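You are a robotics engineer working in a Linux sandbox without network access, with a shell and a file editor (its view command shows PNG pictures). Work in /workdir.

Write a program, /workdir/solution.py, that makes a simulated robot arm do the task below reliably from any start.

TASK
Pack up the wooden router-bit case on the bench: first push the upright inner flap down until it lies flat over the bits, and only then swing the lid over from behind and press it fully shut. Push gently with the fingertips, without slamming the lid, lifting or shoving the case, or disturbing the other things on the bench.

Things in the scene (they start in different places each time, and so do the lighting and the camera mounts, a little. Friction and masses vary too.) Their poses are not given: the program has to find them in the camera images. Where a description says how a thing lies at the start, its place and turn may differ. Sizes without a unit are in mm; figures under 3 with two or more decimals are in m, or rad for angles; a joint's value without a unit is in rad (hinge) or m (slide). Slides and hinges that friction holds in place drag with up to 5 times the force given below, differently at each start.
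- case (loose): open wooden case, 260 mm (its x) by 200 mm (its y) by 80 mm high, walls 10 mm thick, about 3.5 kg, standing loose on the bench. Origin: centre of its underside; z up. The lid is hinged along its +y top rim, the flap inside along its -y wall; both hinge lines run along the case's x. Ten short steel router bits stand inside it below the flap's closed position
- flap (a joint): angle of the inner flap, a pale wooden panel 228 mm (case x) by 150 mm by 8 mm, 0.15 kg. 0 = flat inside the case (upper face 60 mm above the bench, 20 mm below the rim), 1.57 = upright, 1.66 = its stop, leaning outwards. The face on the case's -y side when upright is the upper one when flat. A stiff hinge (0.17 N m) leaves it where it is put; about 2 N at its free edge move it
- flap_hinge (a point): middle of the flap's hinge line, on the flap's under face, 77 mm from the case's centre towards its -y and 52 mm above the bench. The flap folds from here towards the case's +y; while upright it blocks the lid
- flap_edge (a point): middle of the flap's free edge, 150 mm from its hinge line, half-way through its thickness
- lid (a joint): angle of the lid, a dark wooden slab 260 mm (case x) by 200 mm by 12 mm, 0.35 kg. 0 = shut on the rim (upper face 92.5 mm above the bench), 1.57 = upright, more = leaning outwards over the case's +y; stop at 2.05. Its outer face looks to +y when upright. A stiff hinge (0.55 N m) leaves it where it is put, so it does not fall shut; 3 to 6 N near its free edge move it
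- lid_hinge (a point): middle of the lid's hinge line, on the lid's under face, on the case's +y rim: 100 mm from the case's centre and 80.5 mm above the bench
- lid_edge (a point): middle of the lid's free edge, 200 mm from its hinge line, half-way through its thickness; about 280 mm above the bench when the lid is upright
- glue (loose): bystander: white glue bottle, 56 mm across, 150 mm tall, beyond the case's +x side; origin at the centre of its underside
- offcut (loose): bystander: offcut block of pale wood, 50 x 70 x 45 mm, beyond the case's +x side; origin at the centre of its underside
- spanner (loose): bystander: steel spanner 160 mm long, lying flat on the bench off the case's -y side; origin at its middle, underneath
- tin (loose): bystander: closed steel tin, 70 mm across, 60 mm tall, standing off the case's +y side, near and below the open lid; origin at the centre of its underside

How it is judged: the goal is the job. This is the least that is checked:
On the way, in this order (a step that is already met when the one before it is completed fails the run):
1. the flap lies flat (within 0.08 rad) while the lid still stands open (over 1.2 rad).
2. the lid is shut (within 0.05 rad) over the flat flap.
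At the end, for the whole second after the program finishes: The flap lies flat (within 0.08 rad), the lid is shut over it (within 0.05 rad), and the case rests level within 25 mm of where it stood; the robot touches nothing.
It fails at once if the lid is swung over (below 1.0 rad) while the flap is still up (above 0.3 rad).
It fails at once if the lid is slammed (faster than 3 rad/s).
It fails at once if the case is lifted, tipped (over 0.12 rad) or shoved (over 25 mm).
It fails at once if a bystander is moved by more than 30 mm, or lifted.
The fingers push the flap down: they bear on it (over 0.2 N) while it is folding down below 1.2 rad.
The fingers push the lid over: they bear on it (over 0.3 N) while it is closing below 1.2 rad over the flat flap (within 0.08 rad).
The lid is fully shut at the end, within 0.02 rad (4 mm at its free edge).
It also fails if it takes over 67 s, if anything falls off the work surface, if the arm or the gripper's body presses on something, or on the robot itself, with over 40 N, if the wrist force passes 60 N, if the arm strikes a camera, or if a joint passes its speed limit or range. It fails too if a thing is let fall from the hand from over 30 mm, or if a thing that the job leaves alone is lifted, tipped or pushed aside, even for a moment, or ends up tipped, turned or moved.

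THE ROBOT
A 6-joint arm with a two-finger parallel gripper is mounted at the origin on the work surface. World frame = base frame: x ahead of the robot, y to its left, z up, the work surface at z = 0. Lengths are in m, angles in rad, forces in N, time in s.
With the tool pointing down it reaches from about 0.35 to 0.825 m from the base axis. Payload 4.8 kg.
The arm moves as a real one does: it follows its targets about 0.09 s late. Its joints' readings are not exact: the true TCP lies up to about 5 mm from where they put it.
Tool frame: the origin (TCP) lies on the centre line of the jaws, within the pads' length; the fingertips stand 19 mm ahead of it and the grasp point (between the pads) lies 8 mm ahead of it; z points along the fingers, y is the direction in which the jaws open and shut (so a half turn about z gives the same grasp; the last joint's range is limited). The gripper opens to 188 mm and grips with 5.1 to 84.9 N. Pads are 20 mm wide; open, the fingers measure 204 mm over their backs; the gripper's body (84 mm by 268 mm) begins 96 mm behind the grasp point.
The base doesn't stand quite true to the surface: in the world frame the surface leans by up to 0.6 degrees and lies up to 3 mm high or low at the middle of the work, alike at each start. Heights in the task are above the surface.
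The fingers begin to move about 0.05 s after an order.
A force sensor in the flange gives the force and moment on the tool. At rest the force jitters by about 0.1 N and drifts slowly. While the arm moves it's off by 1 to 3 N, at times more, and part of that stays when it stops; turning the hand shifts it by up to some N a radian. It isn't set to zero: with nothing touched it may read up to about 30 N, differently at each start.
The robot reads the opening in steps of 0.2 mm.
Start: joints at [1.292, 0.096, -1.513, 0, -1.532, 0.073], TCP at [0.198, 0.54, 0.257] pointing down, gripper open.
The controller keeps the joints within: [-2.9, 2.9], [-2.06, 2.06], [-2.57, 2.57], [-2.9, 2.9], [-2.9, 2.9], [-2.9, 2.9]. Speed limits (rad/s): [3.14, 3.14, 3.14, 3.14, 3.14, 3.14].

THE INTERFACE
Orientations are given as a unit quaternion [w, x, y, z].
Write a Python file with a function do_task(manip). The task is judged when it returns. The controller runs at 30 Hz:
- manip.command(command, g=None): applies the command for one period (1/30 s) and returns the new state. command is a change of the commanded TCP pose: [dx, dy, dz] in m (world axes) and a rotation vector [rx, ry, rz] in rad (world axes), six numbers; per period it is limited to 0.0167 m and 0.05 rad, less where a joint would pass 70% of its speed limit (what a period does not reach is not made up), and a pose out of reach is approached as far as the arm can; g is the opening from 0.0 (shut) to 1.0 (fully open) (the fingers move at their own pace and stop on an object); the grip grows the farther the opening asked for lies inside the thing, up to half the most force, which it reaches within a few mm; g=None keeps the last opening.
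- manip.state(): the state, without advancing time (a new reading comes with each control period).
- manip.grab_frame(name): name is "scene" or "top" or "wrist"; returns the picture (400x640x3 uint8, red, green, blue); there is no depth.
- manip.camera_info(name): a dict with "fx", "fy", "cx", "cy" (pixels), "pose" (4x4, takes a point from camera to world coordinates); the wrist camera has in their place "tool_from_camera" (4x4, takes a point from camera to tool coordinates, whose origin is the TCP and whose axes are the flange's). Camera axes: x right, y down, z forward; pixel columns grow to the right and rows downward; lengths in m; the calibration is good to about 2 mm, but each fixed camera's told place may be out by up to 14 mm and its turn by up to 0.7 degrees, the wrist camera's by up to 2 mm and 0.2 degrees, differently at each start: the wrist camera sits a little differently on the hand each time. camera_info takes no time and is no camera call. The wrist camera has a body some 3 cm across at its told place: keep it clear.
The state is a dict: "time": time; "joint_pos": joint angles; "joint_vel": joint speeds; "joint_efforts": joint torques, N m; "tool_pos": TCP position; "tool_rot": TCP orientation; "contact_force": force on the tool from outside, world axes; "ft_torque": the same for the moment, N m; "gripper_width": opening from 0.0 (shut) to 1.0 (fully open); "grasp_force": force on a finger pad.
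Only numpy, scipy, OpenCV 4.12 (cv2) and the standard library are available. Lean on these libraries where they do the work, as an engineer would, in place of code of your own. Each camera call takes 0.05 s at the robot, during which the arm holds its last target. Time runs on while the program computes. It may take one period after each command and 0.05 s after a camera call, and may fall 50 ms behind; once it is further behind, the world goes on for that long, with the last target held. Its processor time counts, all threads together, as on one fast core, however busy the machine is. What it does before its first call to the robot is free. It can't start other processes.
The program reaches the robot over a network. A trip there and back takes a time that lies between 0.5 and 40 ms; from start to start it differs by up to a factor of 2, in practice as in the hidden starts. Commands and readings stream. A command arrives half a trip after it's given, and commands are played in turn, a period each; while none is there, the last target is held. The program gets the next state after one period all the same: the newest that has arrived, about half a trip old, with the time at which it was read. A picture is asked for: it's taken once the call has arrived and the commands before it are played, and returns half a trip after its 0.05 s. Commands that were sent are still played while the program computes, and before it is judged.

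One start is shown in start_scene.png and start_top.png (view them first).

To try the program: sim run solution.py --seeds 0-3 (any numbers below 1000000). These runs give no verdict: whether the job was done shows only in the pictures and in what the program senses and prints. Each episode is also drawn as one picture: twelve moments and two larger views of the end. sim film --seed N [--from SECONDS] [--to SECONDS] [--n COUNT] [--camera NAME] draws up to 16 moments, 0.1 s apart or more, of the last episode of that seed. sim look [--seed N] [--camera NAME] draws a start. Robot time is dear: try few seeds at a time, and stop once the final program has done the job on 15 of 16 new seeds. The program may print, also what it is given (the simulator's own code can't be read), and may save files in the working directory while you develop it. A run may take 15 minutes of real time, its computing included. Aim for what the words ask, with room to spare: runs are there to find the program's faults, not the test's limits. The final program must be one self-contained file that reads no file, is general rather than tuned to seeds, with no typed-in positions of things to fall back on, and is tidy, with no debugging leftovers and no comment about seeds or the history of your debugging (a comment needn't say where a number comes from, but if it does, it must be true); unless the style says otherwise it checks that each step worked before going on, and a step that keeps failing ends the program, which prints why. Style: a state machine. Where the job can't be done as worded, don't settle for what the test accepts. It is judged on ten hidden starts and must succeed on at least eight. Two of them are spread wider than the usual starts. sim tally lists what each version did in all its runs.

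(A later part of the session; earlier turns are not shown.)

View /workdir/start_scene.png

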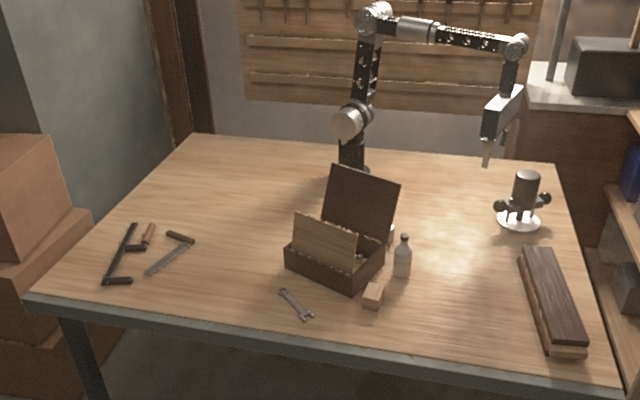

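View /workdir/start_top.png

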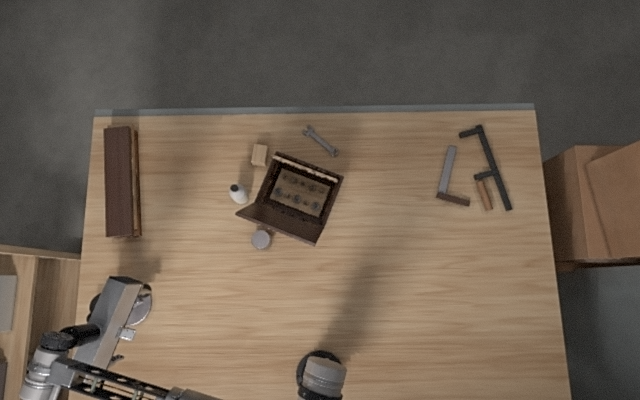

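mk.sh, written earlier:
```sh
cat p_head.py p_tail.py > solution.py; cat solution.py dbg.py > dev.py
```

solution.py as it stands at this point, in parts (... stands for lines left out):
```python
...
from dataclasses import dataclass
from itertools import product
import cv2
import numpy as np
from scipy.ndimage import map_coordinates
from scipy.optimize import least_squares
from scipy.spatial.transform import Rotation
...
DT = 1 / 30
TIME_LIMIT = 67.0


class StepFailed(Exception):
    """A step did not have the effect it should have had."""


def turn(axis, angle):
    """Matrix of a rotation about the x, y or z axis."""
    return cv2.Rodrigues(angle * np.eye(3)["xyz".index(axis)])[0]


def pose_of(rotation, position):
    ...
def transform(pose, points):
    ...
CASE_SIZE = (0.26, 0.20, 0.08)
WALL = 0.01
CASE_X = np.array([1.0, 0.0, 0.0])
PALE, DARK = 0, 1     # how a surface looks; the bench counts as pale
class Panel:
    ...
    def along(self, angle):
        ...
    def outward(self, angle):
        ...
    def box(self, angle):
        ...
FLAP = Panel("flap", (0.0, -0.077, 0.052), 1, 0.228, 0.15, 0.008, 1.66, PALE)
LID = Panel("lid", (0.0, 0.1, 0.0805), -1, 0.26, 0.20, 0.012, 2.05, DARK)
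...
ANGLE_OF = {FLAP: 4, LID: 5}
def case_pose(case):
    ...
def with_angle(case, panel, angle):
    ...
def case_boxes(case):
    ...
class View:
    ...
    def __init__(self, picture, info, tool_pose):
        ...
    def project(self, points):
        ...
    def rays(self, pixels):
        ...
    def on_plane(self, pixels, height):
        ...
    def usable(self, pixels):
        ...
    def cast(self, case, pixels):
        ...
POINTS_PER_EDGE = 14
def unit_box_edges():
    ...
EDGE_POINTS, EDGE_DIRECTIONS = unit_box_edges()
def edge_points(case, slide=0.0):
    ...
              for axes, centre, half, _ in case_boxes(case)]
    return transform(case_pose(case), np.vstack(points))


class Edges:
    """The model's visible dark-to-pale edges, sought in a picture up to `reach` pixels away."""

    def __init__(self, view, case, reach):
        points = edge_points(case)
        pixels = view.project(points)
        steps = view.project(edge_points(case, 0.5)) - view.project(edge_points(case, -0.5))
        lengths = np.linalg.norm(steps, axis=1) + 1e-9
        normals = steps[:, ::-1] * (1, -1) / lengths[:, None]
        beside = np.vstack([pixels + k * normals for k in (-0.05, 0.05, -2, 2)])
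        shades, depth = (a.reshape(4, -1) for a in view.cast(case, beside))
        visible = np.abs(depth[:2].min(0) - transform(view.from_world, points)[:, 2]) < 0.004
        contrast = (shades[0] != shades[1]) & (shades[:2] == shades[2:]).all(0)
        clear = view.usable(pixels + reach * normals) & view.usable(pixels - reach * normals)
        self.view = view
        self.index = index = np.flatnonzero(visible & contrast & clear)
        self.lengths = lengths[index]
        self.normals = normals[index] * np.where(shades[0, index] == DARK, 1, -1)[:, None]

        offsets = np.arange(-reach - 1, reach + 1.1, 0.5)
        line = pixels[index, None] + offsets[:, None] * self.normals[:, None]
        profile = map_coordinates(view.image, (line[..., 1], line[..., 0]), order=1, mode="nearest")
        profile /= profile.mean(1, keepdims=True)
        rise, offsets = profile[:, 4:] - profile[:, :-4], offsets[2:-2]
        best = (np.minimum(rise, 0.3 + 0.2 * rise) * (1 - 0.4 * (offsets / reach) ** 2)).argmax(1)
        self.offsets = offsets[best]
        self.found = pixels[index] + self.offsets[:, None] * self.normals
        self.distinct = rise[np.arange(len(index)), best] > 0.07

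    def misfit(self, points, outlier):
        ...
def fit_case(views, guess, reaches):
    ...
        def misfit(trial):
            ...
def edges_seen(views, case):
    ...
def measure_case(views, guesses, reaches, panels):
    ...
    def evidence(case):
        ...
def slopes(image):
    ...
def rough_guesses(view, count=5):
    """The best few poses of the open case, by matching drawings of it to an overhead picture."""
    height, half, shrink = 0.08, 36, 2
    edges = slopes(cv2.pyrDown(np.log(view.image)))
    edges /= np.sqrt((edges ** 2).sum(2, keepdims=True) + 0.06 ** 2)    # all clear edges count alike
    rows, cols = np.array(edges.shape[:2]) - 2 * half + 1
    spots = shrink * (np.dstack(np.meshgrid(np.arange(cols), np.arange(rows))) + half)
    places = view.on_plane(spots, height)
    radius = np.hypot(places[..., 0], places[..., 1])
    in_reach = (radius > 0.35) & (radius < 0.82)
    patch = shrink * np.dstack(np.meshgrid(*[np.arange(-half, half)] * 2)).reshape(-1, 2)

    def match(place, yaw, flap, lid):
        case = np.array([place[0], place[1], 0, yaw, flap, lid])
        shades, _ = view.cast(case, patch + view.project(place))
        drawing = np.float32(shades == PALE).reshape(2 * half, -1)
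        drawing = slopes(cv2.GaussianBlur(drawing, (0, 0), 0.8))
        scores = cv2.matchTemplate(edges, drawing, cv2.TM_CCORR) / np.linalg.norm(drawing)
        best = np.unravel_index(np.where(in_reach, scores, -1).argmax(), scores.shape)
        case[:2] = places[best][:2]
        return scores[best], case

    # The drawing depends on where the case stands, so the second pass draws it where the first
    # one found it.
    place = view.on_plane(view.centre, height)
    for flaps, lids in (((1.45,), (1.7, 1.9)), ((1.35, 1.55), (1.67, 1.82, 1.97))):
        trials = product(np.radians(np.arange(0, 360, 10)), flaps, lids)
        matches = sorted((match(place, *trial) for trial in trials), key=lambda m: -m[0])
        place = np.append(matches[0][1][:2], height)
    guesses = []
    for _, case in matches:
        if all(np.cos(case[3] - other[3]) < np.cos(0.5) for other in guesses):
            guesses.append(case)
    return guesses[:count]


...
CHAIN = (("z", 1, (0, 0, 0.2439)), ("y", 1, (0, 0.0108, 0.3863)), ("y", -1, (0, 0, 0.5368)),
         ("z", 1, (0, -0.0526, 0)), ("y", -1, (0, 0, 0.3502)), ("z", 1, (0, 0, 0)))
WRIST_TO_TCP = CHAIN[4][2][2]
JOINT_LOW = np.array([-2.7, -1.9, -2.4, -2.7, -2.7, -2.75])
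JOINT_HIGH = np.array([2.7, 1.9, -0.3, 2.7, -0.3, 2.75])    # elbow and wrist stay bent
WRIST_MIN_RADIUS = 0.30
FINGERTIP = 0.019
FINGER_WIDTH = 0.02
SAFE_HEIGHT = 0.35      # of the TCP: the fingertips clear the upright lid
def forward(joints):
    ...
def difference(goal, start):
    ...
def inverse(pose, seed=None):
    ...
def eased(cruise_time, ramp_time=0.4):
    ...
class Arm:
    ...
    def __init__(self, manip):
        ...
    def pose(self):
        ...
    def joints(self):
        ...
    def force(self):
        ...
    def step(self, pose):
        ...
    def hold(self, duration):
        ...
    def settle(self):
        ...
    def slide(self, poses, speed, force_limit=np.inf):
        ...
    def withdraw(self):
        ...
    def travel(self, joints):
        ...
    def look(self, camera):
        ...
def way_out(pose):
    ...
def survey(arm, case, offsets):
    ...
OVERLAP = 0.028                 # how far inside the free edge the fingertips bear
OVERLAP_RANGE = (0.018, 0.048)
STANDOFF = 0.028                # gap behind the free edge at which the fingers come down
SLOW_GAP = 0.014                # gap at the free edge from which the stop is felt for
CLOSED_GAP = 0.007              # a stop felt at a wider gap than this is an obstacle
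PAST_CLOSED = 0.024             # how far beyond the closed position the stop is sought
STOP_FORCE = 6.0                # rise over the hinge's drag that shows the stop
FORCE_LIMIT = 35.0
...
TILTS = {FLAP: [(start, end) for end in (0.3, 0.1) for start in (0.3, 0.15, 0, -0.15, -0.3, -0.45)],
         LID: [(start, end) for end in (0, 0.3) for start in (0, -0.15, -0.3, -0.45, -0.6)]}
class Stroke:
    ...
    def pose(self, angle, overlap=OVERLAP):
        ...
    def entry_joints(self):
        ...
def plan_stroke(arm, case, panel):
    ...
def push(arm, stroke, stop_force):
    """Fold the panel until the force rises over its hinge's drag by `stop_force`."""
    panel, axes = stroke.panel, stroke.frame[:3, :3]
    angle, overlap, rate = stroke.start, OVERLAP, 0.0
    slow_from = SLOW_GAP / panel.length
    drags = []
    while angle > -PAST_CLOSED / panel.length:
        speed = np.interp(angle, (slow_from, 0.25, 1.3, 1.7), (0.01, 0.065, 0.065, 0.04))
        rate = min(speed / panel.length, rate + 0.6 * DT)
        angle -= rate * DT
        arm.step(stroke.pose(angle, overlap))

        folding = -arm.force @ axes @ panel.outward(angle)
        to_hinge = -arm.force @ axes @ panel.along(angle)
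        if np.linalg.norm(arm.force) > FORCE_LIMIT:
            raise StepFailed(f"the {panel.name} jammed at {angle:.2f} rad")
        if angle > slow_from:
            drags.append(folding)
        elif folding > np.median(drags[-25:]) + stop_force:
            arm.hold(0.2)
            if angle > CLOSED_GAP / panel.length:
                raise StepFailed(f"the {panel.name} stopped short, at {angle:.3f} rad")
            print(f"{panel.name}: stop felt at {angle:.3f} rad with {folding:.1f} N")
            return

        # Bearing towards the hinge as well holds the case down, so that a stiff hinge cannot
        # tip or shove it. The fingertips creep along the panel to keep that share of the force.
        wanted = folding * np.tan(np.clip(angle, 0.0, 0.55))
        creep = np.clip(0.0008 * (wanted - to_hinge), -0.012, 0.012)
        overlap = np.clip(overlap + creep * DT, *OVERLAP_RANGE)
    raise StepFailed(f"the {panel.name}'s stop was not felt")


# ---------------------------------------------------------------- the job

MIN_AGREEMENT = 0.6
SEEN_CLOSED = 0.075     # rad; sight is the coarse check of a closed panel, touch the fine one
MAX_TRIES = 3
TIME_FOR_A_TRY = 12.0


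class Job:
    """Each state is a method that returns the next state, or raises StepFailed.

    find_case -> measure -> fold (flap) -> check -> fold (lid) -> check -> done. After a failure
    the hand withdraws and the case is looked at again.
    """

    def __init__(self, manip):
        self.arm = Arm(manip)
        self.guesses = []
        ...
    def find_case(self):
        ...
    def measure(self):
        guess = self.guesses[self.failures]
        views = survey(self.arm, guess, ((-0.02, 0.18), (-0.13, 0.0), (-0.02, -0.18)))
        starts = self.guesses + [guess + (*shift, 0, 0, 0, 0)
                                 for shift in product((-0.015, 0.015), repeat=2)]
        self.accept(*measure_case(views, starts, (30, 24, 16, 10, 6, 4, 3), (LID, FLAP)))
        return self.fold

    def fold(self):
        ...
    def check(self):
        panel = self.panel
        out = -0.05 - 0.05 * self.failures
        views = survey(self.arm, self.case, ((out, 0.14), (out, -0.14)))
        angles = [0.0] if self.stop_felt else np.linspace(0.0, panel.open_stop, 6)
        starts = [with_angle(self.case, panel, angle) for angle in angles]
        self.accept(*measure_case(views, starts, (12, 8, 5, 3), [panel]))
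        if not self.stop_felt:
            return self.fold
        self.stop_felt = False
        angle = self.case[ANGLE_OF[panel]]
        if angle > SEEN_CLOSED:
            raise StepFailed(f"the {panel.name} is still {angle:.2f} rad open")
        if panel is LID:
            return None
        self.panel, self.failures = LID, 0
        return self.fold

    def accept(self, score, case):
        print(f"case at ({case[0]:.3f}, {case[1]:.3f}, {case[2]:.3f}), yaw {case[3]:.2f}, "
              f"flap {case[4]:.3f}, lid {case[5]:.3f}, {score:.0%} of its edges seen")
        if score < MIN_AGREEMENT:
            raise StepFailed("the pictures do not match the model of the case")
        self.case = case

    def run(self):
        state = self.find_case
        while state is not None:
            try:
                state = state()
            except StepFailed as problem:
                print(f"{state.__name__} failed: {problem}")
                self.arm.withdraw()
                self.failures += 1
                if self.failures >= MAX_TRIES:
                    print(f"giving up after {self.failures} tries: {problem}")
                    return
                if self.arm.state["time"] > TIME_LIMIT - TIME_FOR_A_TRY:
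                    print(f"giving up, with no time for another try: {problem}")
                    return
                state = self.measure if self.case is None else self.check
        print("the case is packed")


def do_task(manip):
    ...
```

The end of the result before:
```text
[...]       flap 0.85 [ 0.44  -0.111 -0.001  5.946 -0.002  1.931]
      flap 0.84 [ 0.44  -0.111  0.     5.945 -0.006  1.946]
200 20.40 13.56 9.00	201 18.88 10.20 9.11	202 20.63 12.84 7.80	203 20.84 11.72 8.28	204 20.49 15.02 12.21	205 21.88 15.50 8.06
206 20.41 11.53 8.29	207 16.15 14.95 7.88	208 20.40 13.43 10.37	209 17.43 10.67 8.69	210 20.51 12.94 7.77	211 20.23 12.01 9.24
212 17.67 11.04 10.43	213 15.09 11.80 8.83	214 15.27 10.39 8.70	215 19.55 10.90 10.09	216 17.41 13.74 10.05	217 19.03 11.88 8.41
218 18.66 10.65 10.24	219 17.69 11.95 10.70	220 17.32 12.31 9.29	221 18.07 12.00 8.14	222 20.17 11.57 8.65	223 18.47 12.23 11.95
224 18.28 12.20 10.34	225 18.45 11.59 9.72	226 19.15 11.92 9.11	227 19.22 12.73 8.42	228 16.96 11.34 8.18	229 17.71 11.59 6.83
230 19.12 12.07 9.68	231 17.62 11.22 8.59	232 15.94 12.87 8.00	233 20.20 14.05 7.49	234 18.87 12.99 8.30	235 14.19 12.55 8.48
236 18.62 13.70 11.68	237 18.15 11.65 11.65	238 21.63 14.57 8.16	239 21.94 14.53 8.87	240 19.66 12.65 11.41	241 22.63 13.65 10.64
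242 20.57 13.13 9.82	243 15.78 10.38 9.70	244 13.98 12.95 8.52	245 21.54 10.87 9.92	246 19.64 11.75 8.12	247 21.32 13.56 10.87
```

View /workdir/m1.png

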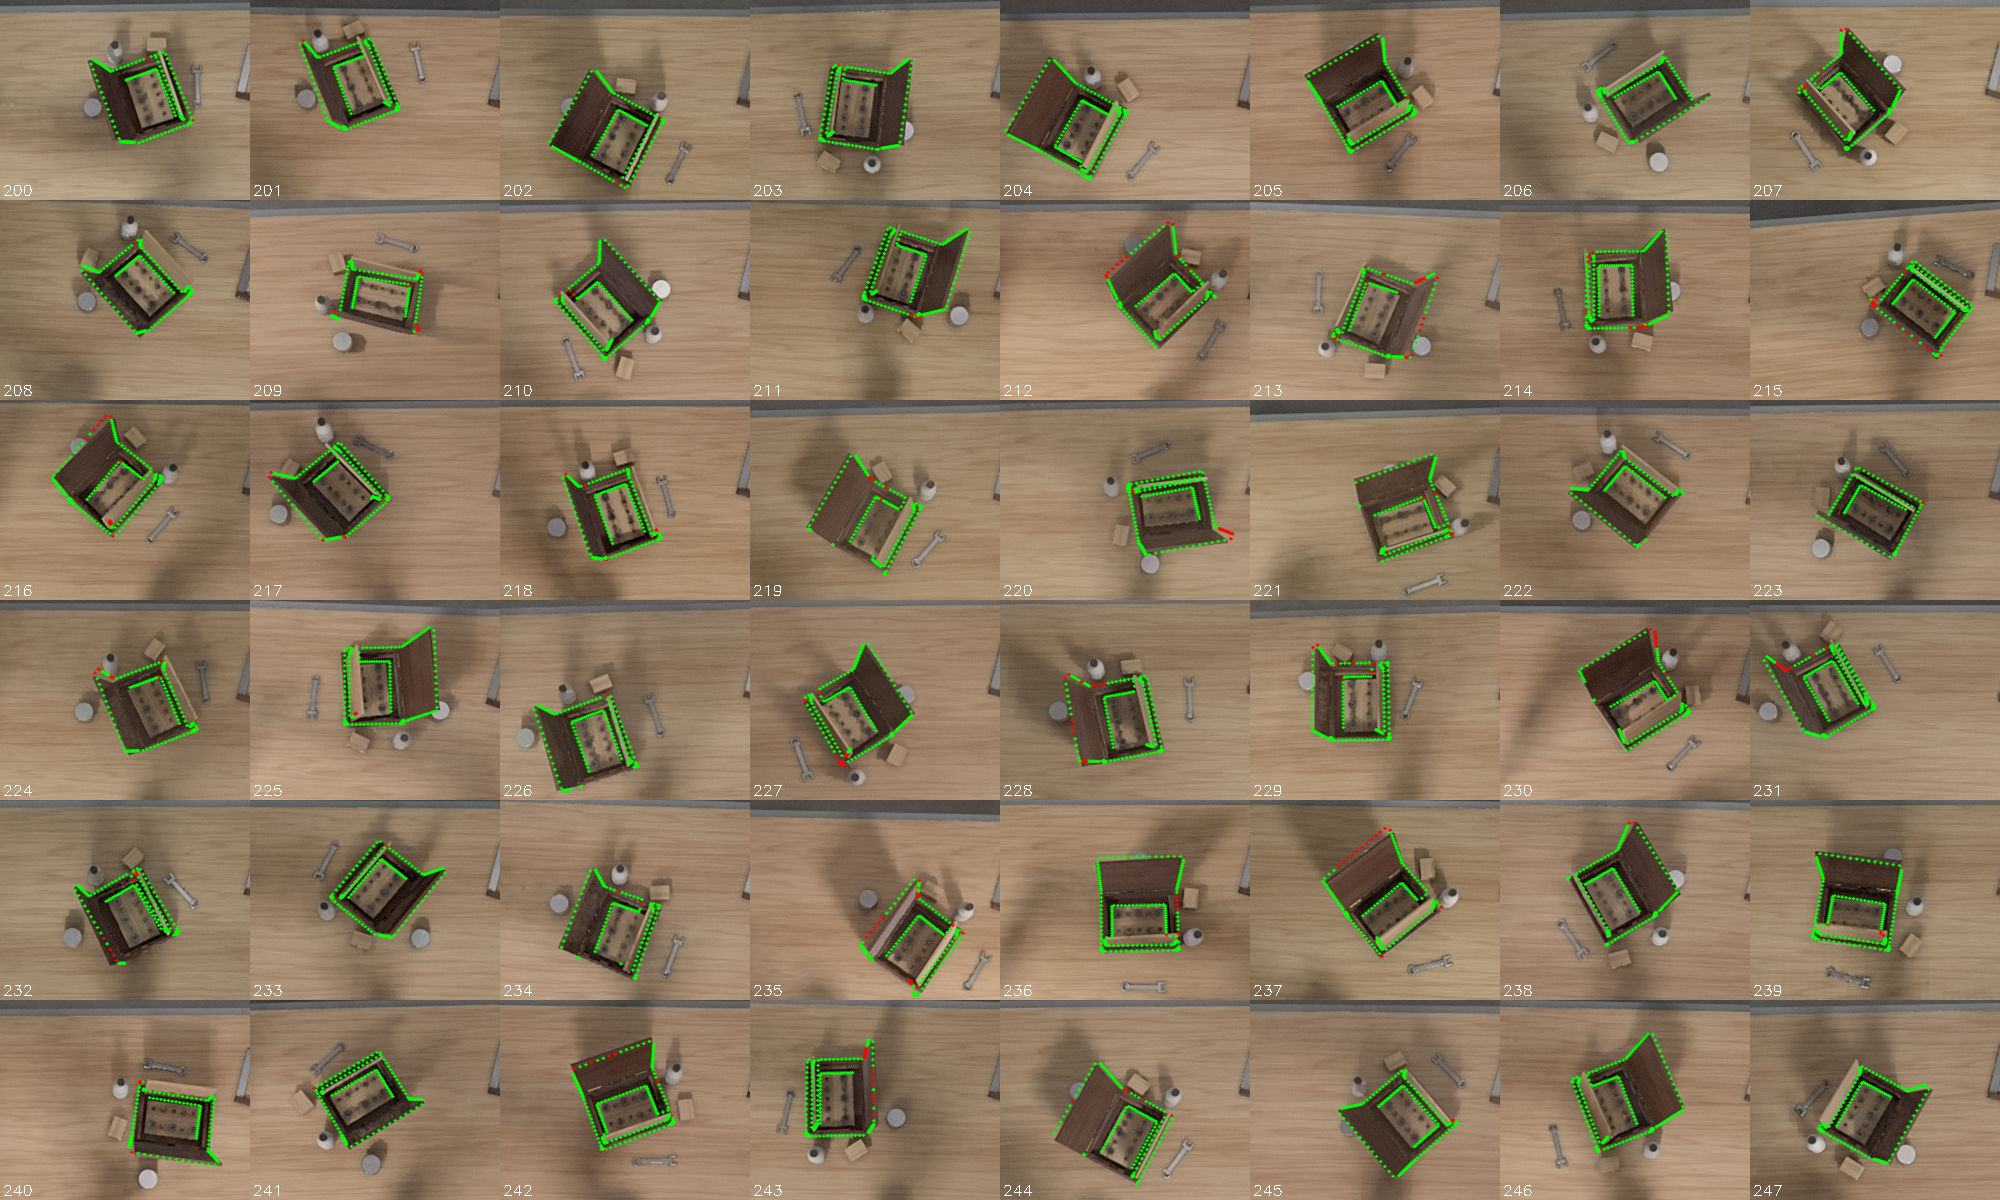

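```bash
cd /workdir; python3 - <<'E'
def rep(a,b):
    global s
    assert s.count(a)==1,a
    s=s.replace(a,b)
s=open('p_tail.py').read()
rep("MIN_AGREEMENT = 0.6\n","SEEN_TO_FIND = 0.72     # share of the model's edges that must be seen to accept a first fit\nSEEN_TO_FOLLOW = 0.6    # and a later one, which starts from a known pose\n")
rep("TIME_FOR_A_TRY = 12.0","TIME_FOR_A_TRY = 16.0")
rep("        self.accept(*measure_case(views, starts, (30, 24, 16, 10, 6, 4, 3), (LID, FLAP)))","        fit = measure_case(views, starts, (30, 24, 16, 10, 6, 4, 3), (LID, FLAP))\n        self.accept(*fit, SEEN_TO_FIND)")
rep("[panel]))","[panel]), SEEN_TO_FOLLOW)")
rep("def accept(self, score, case):","def accept(self, score, case, least):")
rep("score < MIN_AGREEMENT","score < least")
rep("SEEN_CLOSED = 0.075     # rad","LOOKS_CLOSED = 0.075    # rad")
rep("angle > SEEN_CLOSED","angle > LOOKS_CLOSED")
rep("                state = self.measure if self.case is None else self.check\n","                state = self.recovery(state)\n")
rep("    def run(self):",'''    def recovery(self, failed_state):
        if self.case is None:
            return self.measure
        if failed_state == self.check and not self.stop_felt:
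            return self.fold
        return self.check

    def run(self):''')
rep('''    find_case -> measure -> fold (flap) -> check -> fold (lid) -> check -> done. After a failure
    the hand withdraws and the case is looked at again.''','''    find_case -> measure -> fold (flap) -> check -> fold (lid) -> check -> done. After a failure
    the hand withdraws, and the step is tried again from a fresh look at the case.''')
# keep "check -> fold" for the one case where the look itself succeeded
rep('''        if failed_state == self.check and not self.stop_felt:
            return self.fold
        return self.check
''','''        return self.fold if isinstance(problem, StillOpen) else self.check
''')
rep("def recovery(self, failed_state)","def recovery(self, problem)")
rep("self.recovery(state)","self.recovery(problem)")
rep('raise StepFailed(f"the {panel.name} is still','raise StillOpen(f"the {panel.name} is still')
open('p_tail.py','w').write(s)
s=open('p_head.py').read()
rep('''def turn(axis''','''class StillOpen(StepFailed):
    """A panel that was pushed to its stop is seen not to be closed."""


def turn(axis''')
rep("** 2)    # all clear edges count alike","** 2)    # clear edges count alike")
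rep('''    def __init__(self, view, case, reach):
        points''','''    def __init__(self, view, case, reach):
        # An edge is of use where nothing hides it and the shades on its two sides differ.
        points''')
rep('''        offsets = np.arange(-reach - 1''','''        # Along each normal, take the strongest rise in brightness, favouring near ones.
        offsets = np.arange(-reach - 1''')
open('p_head.py','w').write(s)
E
sh mk.sh; tail -n 11 fault.py | sed -n '/^_p2/,$p' > ft.txt; cat dev.py ft.txt > fault.py; sim run fault.py --seeds 129; awk 'length>100' solution.py; cat solution.py
```

```text
seed 129: stopped at 67.00 s: out of time (67.0 s, 4.83 s of it while the program computed)
  peaks (forces smoothed over 0.04 s; joint_speed as a share of its limit): {'wrist_N': 17.05, 'joint_speed': 0.33}
  printed:
    case at (0.439, -0.110, -0.001), yaw 5.95, flap 1.509, lid 1.929, 93% of its edges seen
    t=14.8 tilt (0.3, 0.3) 1 q [-0.63 -0.11 -1.86  0.29 -1.49 -1.9 ]
      end force [ 1.2 -0.3 -1.1]
    fold failed: injected
    case at (0.441, -0.110, -0.000), yaw 5.95, flap 0.784, lid 1.933, 90% of its edges seen
    t=27.5 tilt (0.3, 0.3) 1 q [-0.44 -0.16 -1.93  0.3  -1.42 -1.73]
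    flap: stop felt at -0.037 rad with 12.0 N
      end force [  1.7   1.2 -14.9]
    case at (0.441, -0.112, -0.000), yaw 5.95, flap -0.005, lid 1.947, 86% of its edges seen
    t=41.5 tilt (0, 0) 1 q [ 0.27 -0.04 -1.68 -0.   -1.5  -0.97]
      end force [-5.6 -2.6 -3.8]
    fold failed: injected
    case at (0.441, -0.112, -0.002), yaw 5.95, flap -0.003, lid 1.322, 89% of its edges seen
    t=54.0 tilt (0, 0) 1 q [ 0.05 -0.17 -1.75  0.   -1.56 -1.18]
    lid: stop felt at -0.016 rad with 14.2 N
      end force [  0.2  -0.4 -16.3]
    case at (0.441, -0.111, -0.003), yaw 5.95, flap -0.003, lid 0.006, 69% of its edges seen
    the case is packed
seed 129 drawn, picture: /workdir/pics/film_11_129.png
1 run
        self.image = cv2.GaussianBlur(grey, (0, 0), 0.7) + 40    # the offset tames noise in the dark
"""Pack up the router-bit case: fold the inner flap flat, then swing the lid shut.

The case is found roughly in the top camera, then measured by fitting a model of it to wrist
camera pictures. Each panel is pushed along its arc with the closed fingertips until its stop is
felt, and the result is checked by touch and by sight. A state machine runs the steps.
"""
from dataclasses import dataclass
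from itertools import product

import cv2
import numpy as np
from scipy.ndimage import map_coordinates
from scipy.optimize import least_squares
from scipy.spatial.transform import Rotation

cv2.setNumThreads(1)

DT = 1 / 30
TIME_LIMIT = 67.0


class StepFailed(Exception):
    """A step did not have the effect it should have had."""


class StillOpen(StepFailed):
    """A panel that was pushed to its stop is seen not to be closed."""


def turn(axis, angle):
    """Matrix of a rotation about the x, y or z axis."""
    return cv2.Rodrigues(angle * np.eye(3)["xyz".index(axis)])[0]


def pose_of(rotation, position):
    pose = np.eye(4)
    pose[:3, :3], pose[:3, 3] = rotation, position
    return pose


def transform(pose, points):
    return points @ pose[:3, :3].T + pose[:3, 3]


# ---------------------------------------------------------------- model of the case

CASE_SIZE = (0.26, 0.20, 0.08)
WALL = 0.01
CASE_X = np.array([1.0, 0.0, 0.0])
PALE, DARK = 0, 1     # how a surface looks; the bench counts as pale


@dataclass(frozen=True)
class Panel:
    """A hinged panel, in the case's frame. Its angle is 0 when it is closed."""
    name: str
    hinge: tuple
    folds_to: int       # side of the hinge, along the case's y, on which it lies when closed
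    width: float
    length: float
    thickness: float
    open_stop: float
    shade: int

    def along(self, angle):
        """Direction from the hinge to the free edge."""
        return np.array([0.0, self.folds_to * np.cos(angle), np.sin(angle)])

    def outward(self, angle):
        """Normal of the face that is pushed."""
        return np.array([0.0, -self.folds_to * np.sin(angle), np.cos(angle)])

    def box(self, angle):
        along, outward = self.along(angle), self.outward(angle)
        centre = self.hinge + along * self.length / 2 + outward * self.thickness / 2
        return (np.column_stack([CASE_X, along, outward]), centre,
                np.array([self.width, self.length, self.thickness]) / 2, self.shade)


FLAP = Panel("flap", (0.0, -0.077, 0.052), 1, 0.228, 0.15, 0.008, 1.66, PALE)
LID = Panel("lid", (0.0, 0.1, 0.0805), -1, 0.26, 0.20, 0.012, 2.05, DARK)

# A case estimate is the vector [x, y, z, yaw, flap angle, lid angle].
ANGLE_OF = {FLAP: 4, LID: 5}


def case_pose(case):
    return pose_of(turn("z", case[3]), case[:3])


def with_angle(case, panel, angle):
    changed = case.copy()
    changed[ANGLE_OF[panel]] = angle
    return changed


def case_boxes(case):
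    """The case as boxes (axes, centre, half sizes, shade) in its own frame."""
    x, y, z = np.array(CASE_SIZE) / 2
    w = WALL / 2
    fixed = [((0, s * (y - w), z), (x, w, z), DARK) for s in (-1, 1)]
    fixed += [((s * (x - w), 0, z), (w, y, z), DARK) for s in (-1, 1)]
    fixed += [((0, 0, 0.013), (0.095, 0.06, 0.013), PALE),      # the bits' holder
              ((0, 0, w), (x - w, y - w, w), DARK)]
    return ([(np.eye(3), np.array(c), np.array(h), shade) for c, h, shade in fixed]
            + [panel.box(case[i]) for panel, i in ANGLE_OF.items()])


# ---------------------------------------------------------------- vision

class View:
    """A grey picture and the camera that took it."""

    def __init__(self, picture, info, tool_pose):
        self.on_wrist = "tool_from_camera" in info
        self.pose = tool_pose @ info["tool_from_camera"] if self.on_wrist else info["pose"]
        self.from_world = np.linalg.inv(self.pose)
        self.focal = np.array([info["fx"], info["fy"]])
        self.centre = np.array([info["cx"], info["cy"]])
        grey = cv2.cvtColor(picture, cv2.COLOR_RGB2GRAY).astype(np.float32)
        self.image = cv2.GaussianBlur(grey, (0, 0), 0.7) + 40    # the offset tames noise in the dark

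    def project(self, points):
        local = transform(self.from_world, points)
        return local[..., :2] / local[..., 2:] * self.focal + self.centre

    def rays(self, pixels):
        flat = (pixels - self.centre) / self.focal
        return np.concatenate([flat, np.ones_like(flat[..., :1])], -1) @ self.pose[:3, :3].T

    def on_plane(self, pixels, height):
        rays, eye = self.rays(pixels), self.pose[:3, 3]
        return eye + rays * (height - eye[2]) / rays[..., 2:]

    def usable(self, pixels):
        """Which pixels lie in the picture and are not hidden by the hand."""
        u, v = pixels[..., 0], pixels[..., 1]
        rows, cols = self.image.shape
        inside = (u > 1) & (u < cols - 2) & (v > 1) & (v < rows - 2)
        if not self.on_wrist:
            return inside
        fingers = (v > 215) & (np.abs(u - 337) < 25 + 0.4 * (v - 215))
        return inside & (v < 282) & ~fingers

    def cast(self, case, pixels):
        """Shade and depth of the model at the given pixels."""
        pose = case_pose(case)
        eye = transform(np.linalg.inv(pose), self.pose[:3, 3])
        rays = (self.rays(pixels) @ pose[:3, :3]).T
        depth = np.full(len(pixels), np.inf)
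        shades = np.full(len(pixels), PALE)
        for axes, centre, half, shade in case_boxes(case):
            inverse = 1 / (axes.T @ rays + 1e-12)
            middle = ((centre - eye) @ axes)[:, None] * inverse
            spread = half[:, None] * np.abs(inverse)
            near, far = (middle - spread).max(0), (middle + spread).min(0)
            hit = (near < far) & (near < depth)
            depth[hit], shades[hit] = near[hit], shade
        return shades, depth


POINTS_PER_EDGE = 14


def unit_box_edges():
    """Points along the edges of the box [-1, 1]^3, and the directions of those edges."""
    steps = (np.arange(POINTS_PER_EDGE) + 0.5) * 2 / POINTS_PER_EDGE - 1
    line = np.array([(t, a, b) for a in (-1, 1) for b in (-1, 1) for t in steps])
    return (np.vstack([np.roll(line, k, 1) for k in range(3)]), np.repeat(np.eye(3), len(line), 0))


EDGE_POINTS, EDGE_DIRECTIONS = unit_box_edges()


def edge_points(case, slide=0.0):
    """World points on the model's long edges, optionally slid along them by a share of a step."""
    unit = EDGE_POINTS + EDGE_DIRECTIONS * slide * 2 / POINTS_PER_EDGE
    points = [centre + (unit * half)[EDGE_DIRECTIONS @ half > 0.02] @ axes.T
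              for axes, centre, half, _ in case_boxes(case)]
    return transform(case_pose(case), np.vstack(points))


class Edges:
    """The model's visible dark-to-pale edges, sought in a picture up to `reach` pixels away."""

    def __init__(self, view, case, reach):
        # An edge is of use where nothing hides it and the shades on its two sides differ.
        points = edge_points(case)
        pixels = view.project(points)
        steps = view.project(edge_points(case, 0.5)) - view.project(edge_points(case, -0.5))
        lengths = np.linalg.norm(steps, axis=1) + 1e-9
        normals = steps[:, ::-1] * (1, -1) / lengths[:, None]
        beside = np.vstack([pixels + k * normals for k in (-0.05, 0.05, -2, 2)])
        shades, depth = (a.reshape(4, -1) for a in view.cast(case, beside))
        visible = np.abs(depth[:2].min(0) - transform(view.from_world, points)[:, 2]) < 0.004
        contrast = (shades[0] != shades[1]) & (shades[:2] == shades[2:]).all(0)
        clear = view.usable(pixels + reach * normals) & view.usable(pixels - reach * normals)
        self.view = view
        self.index = index = np.flatnonzero(visible & contrast & clear)
        self.lengths = lengths[index]
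        self.normals = normals[index] * np.where(shades[0, index] == DARK, 1, -1)[:, None]

        # Along each normal, take the strongest rise in brightness, favouring near ones.
        offsets = np.arange(-reach - 1, reach + 1.1, 0.5)
        line = pixels[index, None] + offsets[:, None] * self.normals[:, None]
        profile = map_coordinates(view.image, (line[..., 1], line[..., 0]), order=1, mode="nearest")
        profile /= profile.mean(1, keepdims=True)
        rise, offsets = profile[:, 4:] - profile[:, :-4], offsets[2:-2]
        best = (np.minimum(rise, 0.3 + 0.2 * rise) * (1 - 0.4 * (offsets / reach) ** 2)).argmax(1)
        self.offsets = offsets[best]
        self.found = pixels[index] + self.offsets[:, None] * self.normals
        self.distinct = rise[np.arange(len(index)), best] > 0.07

    def misfit(self, points, outlier):
        """Weighted distances from the model's points to the edges found, capped for outliers."""
        gaps = ((self.view.project(points[self.index]) - self.found) * self.normals).sum(1)
        return self.distinct * np.sqrt(self.lengths / 10) * outlier * np.arctan(gaps / outlier)


def fit_case(views, guess, reaches):
    """Fit the model to the pictures, seeking its edges within ever shorter reaches."""
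    slack = np.array([0.03, 0.03, 0.002, 0.2, 0.2, 0.2])    # how far the guess may be off
    case = guess
    for reach in reaches:
        found = [Edges(view, case, reach) for view in views]

        def misfit(trial):
            points = edge_points(trial)
            return np.concatenate([edges.misfit(points, max(1.5, reach / 3)) for edges in found]
                                  + [(trial - guess) / slack])

        case = least_squares(misfit, case, x_scale=slack, max_nfev=8).x
    return case


def edges_seen(views, case):
    """Lengths, in pixels, of the model's edges that the pictures do and do not show."""
    lengths = np.zeros(2)
    for view in views:
        edges = Edges(view, case, 4)
        seen = edges.distinct * np.clip((3.5 - np.abs(edges.offsets)) / 2, 0, 1)
        lengths += np.array([seen, 1 - seen]) @ edges.lengths
    return lengths


def measure_case(views, guesses, reaches, panels):
    """The best fit that the guesses lead to, and the share of its edges that is seen.

    Each of `panels` is also tried over its whole range, so its angle does not hang on a guess.
    """
    def evidence(case):
        return edges_seen(views, case) @ (1, -1)

    case = max((fit_case(views, guess, reaches) for guess in guesses), key=evidence)
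    for panel in panels:
        angles = np.arange(0, panel.open_stop + 0.04, 0.04)
        swept = max((with_angle(case, panel, angle) for angle in angles), key=evidence)
        case = max(case, fit_case(views, swept, (6, 4, 3)), key=evidence)
    seen, missing = edges_seen(views, case)
    return seen / max(seen + missing, 400), case


def slopes(image):
    return np.dstack([cv2.Sobel(image, cv2.CV_32F, *order) for order in ((1, 0), (0, 1))]) / 8


def rough_guesses(view, count=5):
    """The best few poses of the open case, by matching drawings of it to an overhead picture."""
    height, half, shrink = 0.08, 36, 2
    edges = slopes(cv2.pyrDown(np.log(view.image)))
    edges /= np.sqrt((edges ** 2).sum(2, keepdims=True) + 0.06 ** 2)    # clear edges count alike
    rows, cols = np.array(edges.shape[:2]) - 2 * half + 1
    spots = shrink * (np.dstack(np.meshgrid(np.arange(cols), np.arange(rows))) + half)
    places = view.on_plane(spots, height)
    radius = np.hypot(places[..., 0], places[..., 1])
    in_reach = (radius > 0.35) & (radius < 0.82)
    patch = shrink * np.dstack(np.meshgrid(*[np.arange(-half, half)] * 2)).reshape(-1, 2)

    def match(place, yaw, flap, lid):
        case = np.array([place[0], place[1], 0, yaw, flap, lid])
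        shades, _ = view.cast(case, patch + view.project(place))
        drawing = np.float32(shades == PALE).reshape(2 * half, -1)
        drawing = slopes(cv2.GaussianBlur(drawing, (0, 0), 0.8))
        scores = cv2.matchTemplate(edges, drawing, cv2.TM_CCORR) / np.linalg.norm(drawing)
        best = np.unravel_index(np.where(in_reach, scores, -1).argmax(), scores.shape)
        case[:2] = places[best][:2]
        return scores[best], case

    # The drawing depends on where the case stands, so the second pass draws it where the first
    # one found it.
    place = view.on_plane(view.centre, height)
    for flaps, lids in (((1.45,), (1.7, 1.9)), ((1.35, 1.55), (1.67, 1.82, 1.97))):
        trials = product(np.radians(np.arange(0, 360, 10)), flaps, lids)
        matches = sorted((match(place, *trial) for trial in trials), key=lambda m: -m[0])
        place = np.append(matches[0][1][:2], height)
    guesses = []
    for _, case in matches:
        if all(np.cos(case[3] - other[3]) < np.cos(0.5) for other in guesses):
            guesses.append(case)
    return guesses[:count]


# ---------------------------------------------------------------- the arm

# Each joint's axis and sense, and the link that follows it.
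CHAIN = (("z", 1, (0, 0, 0.2439)), ("y", 1, (0, 0.0108, 0.3863)), ("y", -1, (0, 0, 0.5368)),
         ("z", 1, (0, -0.0526, 0)), ("y", -1, (0, 0, 0.3502)), ("z", 1, (0, 0, 0)))
WRIST_TO_TCP = CHAIN[4][2][2]
JOINT_LOW = np.array([-2.7, -1.9, -2.4, -2.7, -2.7, -2.75])
JOINT_HIGH = np.array([2.7, 1.9, -0.3, 2.7, -0.3, 2.75])    # elbow and wrist stay bent
WRIST_MIN_RADIUS = 0.30
FINGERTIP = 0.019
FINGER_WIDTH = 0.02
SAFE_HEIGHT = 0.35      # of the TCP: the fingertips clear the upright lid


def forward(joints):
    rotation, position = np.eye(3), np.zeros(3)
    for (axis, sense, link), angle in zip(CHAIN, joints):
        rotation = rotation @ turn(axis, sense * angle)
        position = position + rotation @ link
    return pose_of(rotation @ turn("z", np.pi), position)


def difference(goal, start):
    """The shift and the rotation vector that take one pose to another."""
    rotation = Rotation.from_matrix(goal[:3, :3] @ start[:3, :3].T)
    return np.append(goal[:3, 3] - start[:3, 3], rotation.as_rotvec())


def inverse(pose, seed=None):
    """Joint angles for a tool pose, or None if it is not comfortably within reach."""
    wrist = transform(pose, np.array([0, 0, -WRIST_TO_TCP]))
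    if np.hypot(*wrist[:2]) < WRIST_MIN_RADIUS:
        return None
    if seed is None:
        bearing = np.arctan2(wrist[1], wrist[0])
        roll = (bearing - np.arctan2(pose[1, 0], pose[0, 0]) + np.pi) % (2 * np.pi) - np.pi
        seed = [bearing, 0.2, -1.3, 0.0, -1.7, roll]
    fit = least_squares(lambda q: (forward(q) - pose)[:3].ravel(), seed, method="lm", max_nfev=150)
    within = np.all((fit.x > JOINT_LOW) & (fit.x < JOINT_HIGH))
    return fit.x if fit.cost < 1e-9 and within else None


def eased(cruise_time, ramp_time=0.4):
    """Shares of a move, one for each period, that start and end gently."""
    speeds = np.convolve(np.ones(int(cruise_time / DT) + 4), np.hanning(round(ramp_time / DT) + 2))
    return speeds[1:-1].cumsum() / speeds.sum()


class Arm:
    """The robot with its fingers shut; keeps track of the commanded tool pose."""

    def __init__(self, manip):
        self.manip = manip
        self.state = manip.state()
        self.target = self.pose
        self.force_bias = np.zeros(3)

    @property
    def pose(self):
        rotation = Rotation.from_quat(np.roll(self.state["tool_rot"], -1))
        return pose_of(rotation.as_matrix(), self.state["tool_pos"])

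    @property
    def joints(self):
        return np.array(self.state["joint_pos"])

    @property
    def force(self):
        """The force that the fingers put on what they touch."""
        return self.force_bias - self.state["contact_force"]

    def step(self, pose):
        self.state = self.manip.command(difference(pose, self.target), 0.0)
        self.target = pose

    def hold(self, duration):
        for _ in range(round(duration / DT)):
            self.step(self.target)

    def settle(self):
        """Come to rest in free air, then take the pose as reached and zero the force sensor."""
        self.hold(0.27)
        forces = []
        for _ in range(4):
            self.hold(DT)
            forces.append(self.state["contact_force"])
        self.force_bias = np.mean(forces, axis=0)
        self.target = self.pose

    def slide(self, poses, speed, force_limit=np.inf):
        """Move the TCP through the places of the poses without turning the hand."""
        places = np.array([pose[:3, 3] for pose in [self.target] + poses])
        travelled = np.append(0, np.linalg.norm(np.diff(places, axis=0), axis=1).cumsum())
        for share in eased(travelled[-1] / speed):
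            place = [np.interp(share * travelled[-1], travelled, axis) for axis in places.T]
            self.step(pose_of(self.target[:3, :3], place))
            if np.linalg.norm(self.force) > force_limit:
                raise StepFailed("the hand met something on its way down")

    def withdraw(self):
        """Take the hand up to the safe height."""
        if self.target[2, 3] < SAFE_HEIGHT - 0.01:
            self.slide(way_out(self.target), 0.28)
            self.hold(0.2)

    def travel(self, joints):
        """Swing to other joint angles, above everything on the bench."""
        start = self.joints
        distance = np.linalg.norm(forward(joints)[:3, 3] - self.target[:3, 3])
        angle = np.linalg.norm(joints - start)
        for share in eased(max(distance / 0.38, angle / 1.15)):
            pose = forward(start + share * (joints - start))
            pose[2, 3] = max(pose[2, 3], SAFE_HEIGHT - 0.01)
            self.step(pose)
        self.settle()

    def look(self, camera):
        picture = self.manip.grab_frame(camera)
        self.state = self.manip.state()
        return View(picture, self.manip.camera_info(camera), self.pose)


def way_out(pose):
    """Two poses: drawn back along the fingers, clear of a panel, and then at the safe height."""
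    back = pose[:3, 3] - 0.055 * pose[:3, 2]
    return [pose_of(pose[:3, :3], back),
            pose_of(pose[:3, :3], (back[0], back[1], max(back[2], SAFE_HEIGHT)))]


def survey(arm, case, offsets):
    """Wrist pictures of the case, from offsets (away from the base, to the left) above it."""
    camera = arm.manip.camera_info("wrist")["tool_from_camera"][:3, 3]
    aim = np.array([case[0], case[1], 0.12])
    bearing = np.arctan2(case[1], case[0])
    heading = turn("z", bearing - np.clip(arm.joints[5], -2.0, 2.0))[:, 0]
    if arm.joints[0] < bearing:
        offsets = offsets[::-1]
    views = []
    for out, left in offsets:
        for shift in (0.0, 0.05, -0.05, 0.1, -0.1, -0.2):
            eye = aim + turn("z", bearing) @ (out + shift, left, 0.48)
            down = (aim - eye) / np.linalg.norm(aim - eye)
            across = np.cross(down, heading)
            across /= np.linalg.norm(across)
            rotation = np.column_stack([np.cross(across, down), across, down])
            joints = inverse(pose_of(rotation, eye - rotation @ camera))
            if joints is not None:
                arm.travel(joints)
                views.append(arm.look("wrist"))
                break
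    if len(views) < 2:
        raise StepFailed("the wrist camera cannot be brought over the case")
    return views


# ---------------------------------------------------------------- pushing a panel

OVERLAP = 0.028                 # how far inside the free edge the fingertips bear
OVERLAP_RANGE = (0.018, 0.048)
STANDOFF = 0.028                # gap behind the free edge at which the fingers come down
SLOW_GAP = 0.014                # gap at the free edge from which the stop is felt for
CLOSED_GAP = 0.007              # a stop felt at a wider gap than this is an obstacle
PAST_CLOSED = 0.024             # how far beyond the closed position the stop is sought
STOP_FORCE = 6.0                # rise over the hinge's drag that shows the stop
FORCE_LIMIT = 35.0
# The hand's lean at the start and at the end of a stroke, positive away from where the panel
# folds to, in order of preference. The later ones serve at the limits of the arm's reach.
TILTS = {FLAP: [(start, end) for end in (0.3, 0.1) for start in (0.3, 0.15, 0, -0.15, -0.3, -0.45)],
         LID: [(start, end) for end in (0, 0.3) for start in (0, -0.15, -0.3, -0.45, -0.6)]}


@dataclass
class Stroke:
    """The hand's path as it folds a panel, with the hand's long side parallel to the hinge."""
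    panel: Panel
    frame: np.ndarray
    start: float        # panel angle at which the stroke begins
    tilts: tuple
    side: int           # 1 with the wrist camera towards the case's +y, -1 the other way round

    def pose(self, angle, overlap=OVERLAP):
        """Tool pose at which the fingertips touch the panel when it stands at `angle`."""
        panel = self.panel
        tilt = np.interp(angle, (0.4, max(self.start, 1.5)), self.tilts[::-1])
        up, behind = panel.along(np.pi / 2 + tilt), panel.outward(np.pi / 2 + tilt)
        outward = panel.outward(angle)
        edge = panel.hinge + panel.length * panel.along(angle) + panel.thickness * outward
        # A panel that leans out farther than the fingers meets them with its edge; otherwise
        # a corner of the fingertips meets its face.
        corner = edge - overlap * panel.along(min(angle, np.pi / 2 + tilt))
        tip = corner + FINGER_WIDTH * (behind / 2 + outward * max(0.0, np.sin(tilt - angle)))
        jaws = self.side * CASE_X
        return self.frame @ pose_of(np.column_stack([np.cross(up, jaws), jaws, -up]),
                                    tip + FINGERTIP * up)

    def entry_joints(self):
        """Joint angles above the stroke's start, or None if any of the stroke is out of reach."""
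        poses = [self.pose(angle) for angle in np.linspace(self.start, 0, 5)]
        entry = joints = inverse(way_out(poses[0])[-1])
        for pose in poses + way_out(poses[-1]):
            if joints is not None:
                joints = inverse(pose, joints)
        return None if joints is None else entry


def plan_stroke(arm, case, panel):
    """The stroke with the best lean that is within reach, and the joint angles to enter it."""
    start = max(case[ANGLE_OF[panel]], 0.15) + STANDOFF / panel.length
    for tilts in TILTS[panel]:
        # Over the flap, the camera may only face the open lid if the hand leans well away.
        sides = (-1,) if panel is FLAP and tilts[1] < 0.3 else (1, -1)
        strokes = [Stroke(panel, case_pose(case), start, tilts, side) for side in sides]
        plans = [(stroke, stroke.entry_joints()) for stroke in strokes]
        plans = [plan for plan in plans if plan[1] is not None]
        if plans:
            return min(plans, key=lambda plan: np.abs(plan[1] - arm.joints).max())
    raise StepFailed(f"the {panel.name} is out of reach")


def push(arm, stroke, stop_force):
    """Fold the panel until the force rises over its hinge's drag by `stop_force`."""
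    panel, axes = stroke.panel, stroke.frame[:3, :3]
    angle, overlap, rate = stroke.start, OVERLAP, 0.0
    slow_from = SLOW_GAP / panel.length
    drags = []
    while angle > -PAST_CLOSED / panel.length:
        speed = np.interp(angle, (slow_from, 0.25, 1.3, 1.7), (0.01, 0.065, 0.065, 0.04))
        rate = min(speed / panel.length, rate + 0.6 * DT)
        angle -= rate * DT
        arm.step(stroke.pose(angle, overlap))

        folding = -arm.force @ axes @ panel.outward(angle)
        to_hinge = -arm.force @ axes @ panel.along(angle)
        if np.linalg.norm(arm.force) > FORCE_LIMIT:
            raise StepFailed(f"the {panel.name} jammed at {angle:.2f} rad")
        if angle > slow_from:
            drags.append(folding)
        elif folding > np.median(drags[-25:]) + stop_force:
            arm.hold(0.2)
            if angle > CLOSED_GAP / panel.length:
                raise StepFailed(f"the {panel.name} stopped short, at {angle:.3f} rad")
            print(f"{panel.name}: stop felt at {angle:.3f} rad with {folding:.1f} N")
            return

        # Bearing towards the hinge as well holds the case down, so that a stiff hinge cannot
        # tip or shove it. The fingertips creep along the panel to keep that share of the force.
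        wanted = folding * np.tan(np.clip(angle, 0.0, 0.55))
        creep = np.clip(0.0008 * (wanted - to_hinge), -0.012, 0.012)
        overlap = np.clip(overlap + creep * DT, *OVERLAP_RANGE)
    raise StepFailed(f"the {panel.name}'s stop was not felt")


# ---------------------------------------------------------------- the job

SEEN_TO_FIND = 0.72     # share of the model's edges that must be seen to accept a first fit
SEEN_TO_FOLLOW = 0.6    # and a later one, which starts from a known pose
LOOKS_CLOSED = 0.075    # rad; sight is the coarse check of a closed panel, touch the fine one
MAX_TRIES = 3
TIME_FOR_A_TRY = 16.0


class Job:
    """Each state is a method that returns the next state, or raises StepFailed.

    find_case -> measure -> fold (flap) -> check -> fold (lid) -> check -> done. After a failure
    the hand withdraws, and the step is tried again from a fresh look at the case.
    """

    def __init__(self, manip):
        self.arm = Arm(manip)
        self.guesses = []
        self.case = None
        self.panel = FLAP       # the panel being worked on
        self.stop_felt = False
        self.failures = 0       # since work on this panel began

    def find_case(self):
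        self.arm.settle()
        self.guesses = rough_guesses(self.arm.look("top"))
        self.arm.withdraw()
        return self.measure

    def measure(self):
        guess = self.guesses[self.failures]
        views = survey(self.arm, guess, ((-0.02, 0.18), (-0.13, 0.0), (-0.02, -0.18)))
        starts = self.guesses + [guess + (*shift, 0, 0, 0, 0)
                                 for shift in product((-0.015, 0.015), repeat=2)]
        fit = measure_case(views, starts, (30, 24, 16, 10, 6, 4, 3), (LID, FLAP))
        self.accept(*fit, SEEN_TO_FIND)
        return self.fold

    def fold(self):
        stroke, entry = plan_stroke(self.arm, self.case, self.panel)
        first = stroke.pose(stroke.start)
        self.arm.travel(entry)
        self.arm.slide([way_out(first)[0], first], 0.13, force_limit=9.0)
        self.arm.settle()
        push(self.arm, stroke, STOP_FORCE * (1 + 0.6 * self.failures))
        self.stop_felt = True
        self.arm.withdraw()
        return self.check

    def check(self):
        panel = self.panel
        out = -0.05 - 0.05 * self.failures
        views = survey(self.arm, self.case, ((out, 0.14), (out, -0.14)))
        angles = [0.0] if self.stop_felt else np.linspace(0.0, panel.open_stop, 6)
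        starts = [with_angle(self.case, panel, angle) for angle in angles]
        self.accept(*measure_case(views, starts, (12, 8, 5, 3), [panel]), SEEN_TO_FOLLOW)
        if not self.stop_felt:
            return self.fold
        self.stop_felt = False
        angle = self.case[ANGLE_OF[panel]]
        if angle > LOOKS_CLOSED:
            raise StillOpen(f"the {panel.name} is still {angle:.2f} rad open")
        if panel is LID:
            return None
        self.panel, self.failures = LID, 0
        return self.fold

    def accept(self, score, case, least):
        print(f"case at ({case[0]:.3f}, {case[1]:.3f}, {case[2]:.3f}), yaw {case[3]:.2f}, "
              f"flap {case[4]:.3f}, lid {case[5]:.3f}, {score:.0%} of its edges seen")
        if score < least:
            raise StepFailed("the pictures do not match the model of the case")
        self.case = case

    def recovery(self, problem):
        if self.case is None:
            return self.measure
        return self.fold if isinstance(problem, StillOpen) else self.check

    def run(self):
        state = self.find_case
        while state is not None:
            try:
                state = state()
            except StepFailed as problem:
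                print(f"{state.__name__} failed: {problem}")
                self.arm.withdraw()
                self.failures += 1
                if self.failures >= MAX_TRIES:
                    print(f"giving up after {self.failures} tries: {problem}")
                    return
                if self.arm.state["time"] > TIME_LIMIT - TIME_FOR_A_TRY:
                    print(f"giving up, with no time for another try: {problem}")
                    return
                state = self.recovery(problem)
        print("the case is packed")


def do_task(manip):
    Job(manip).run()
```

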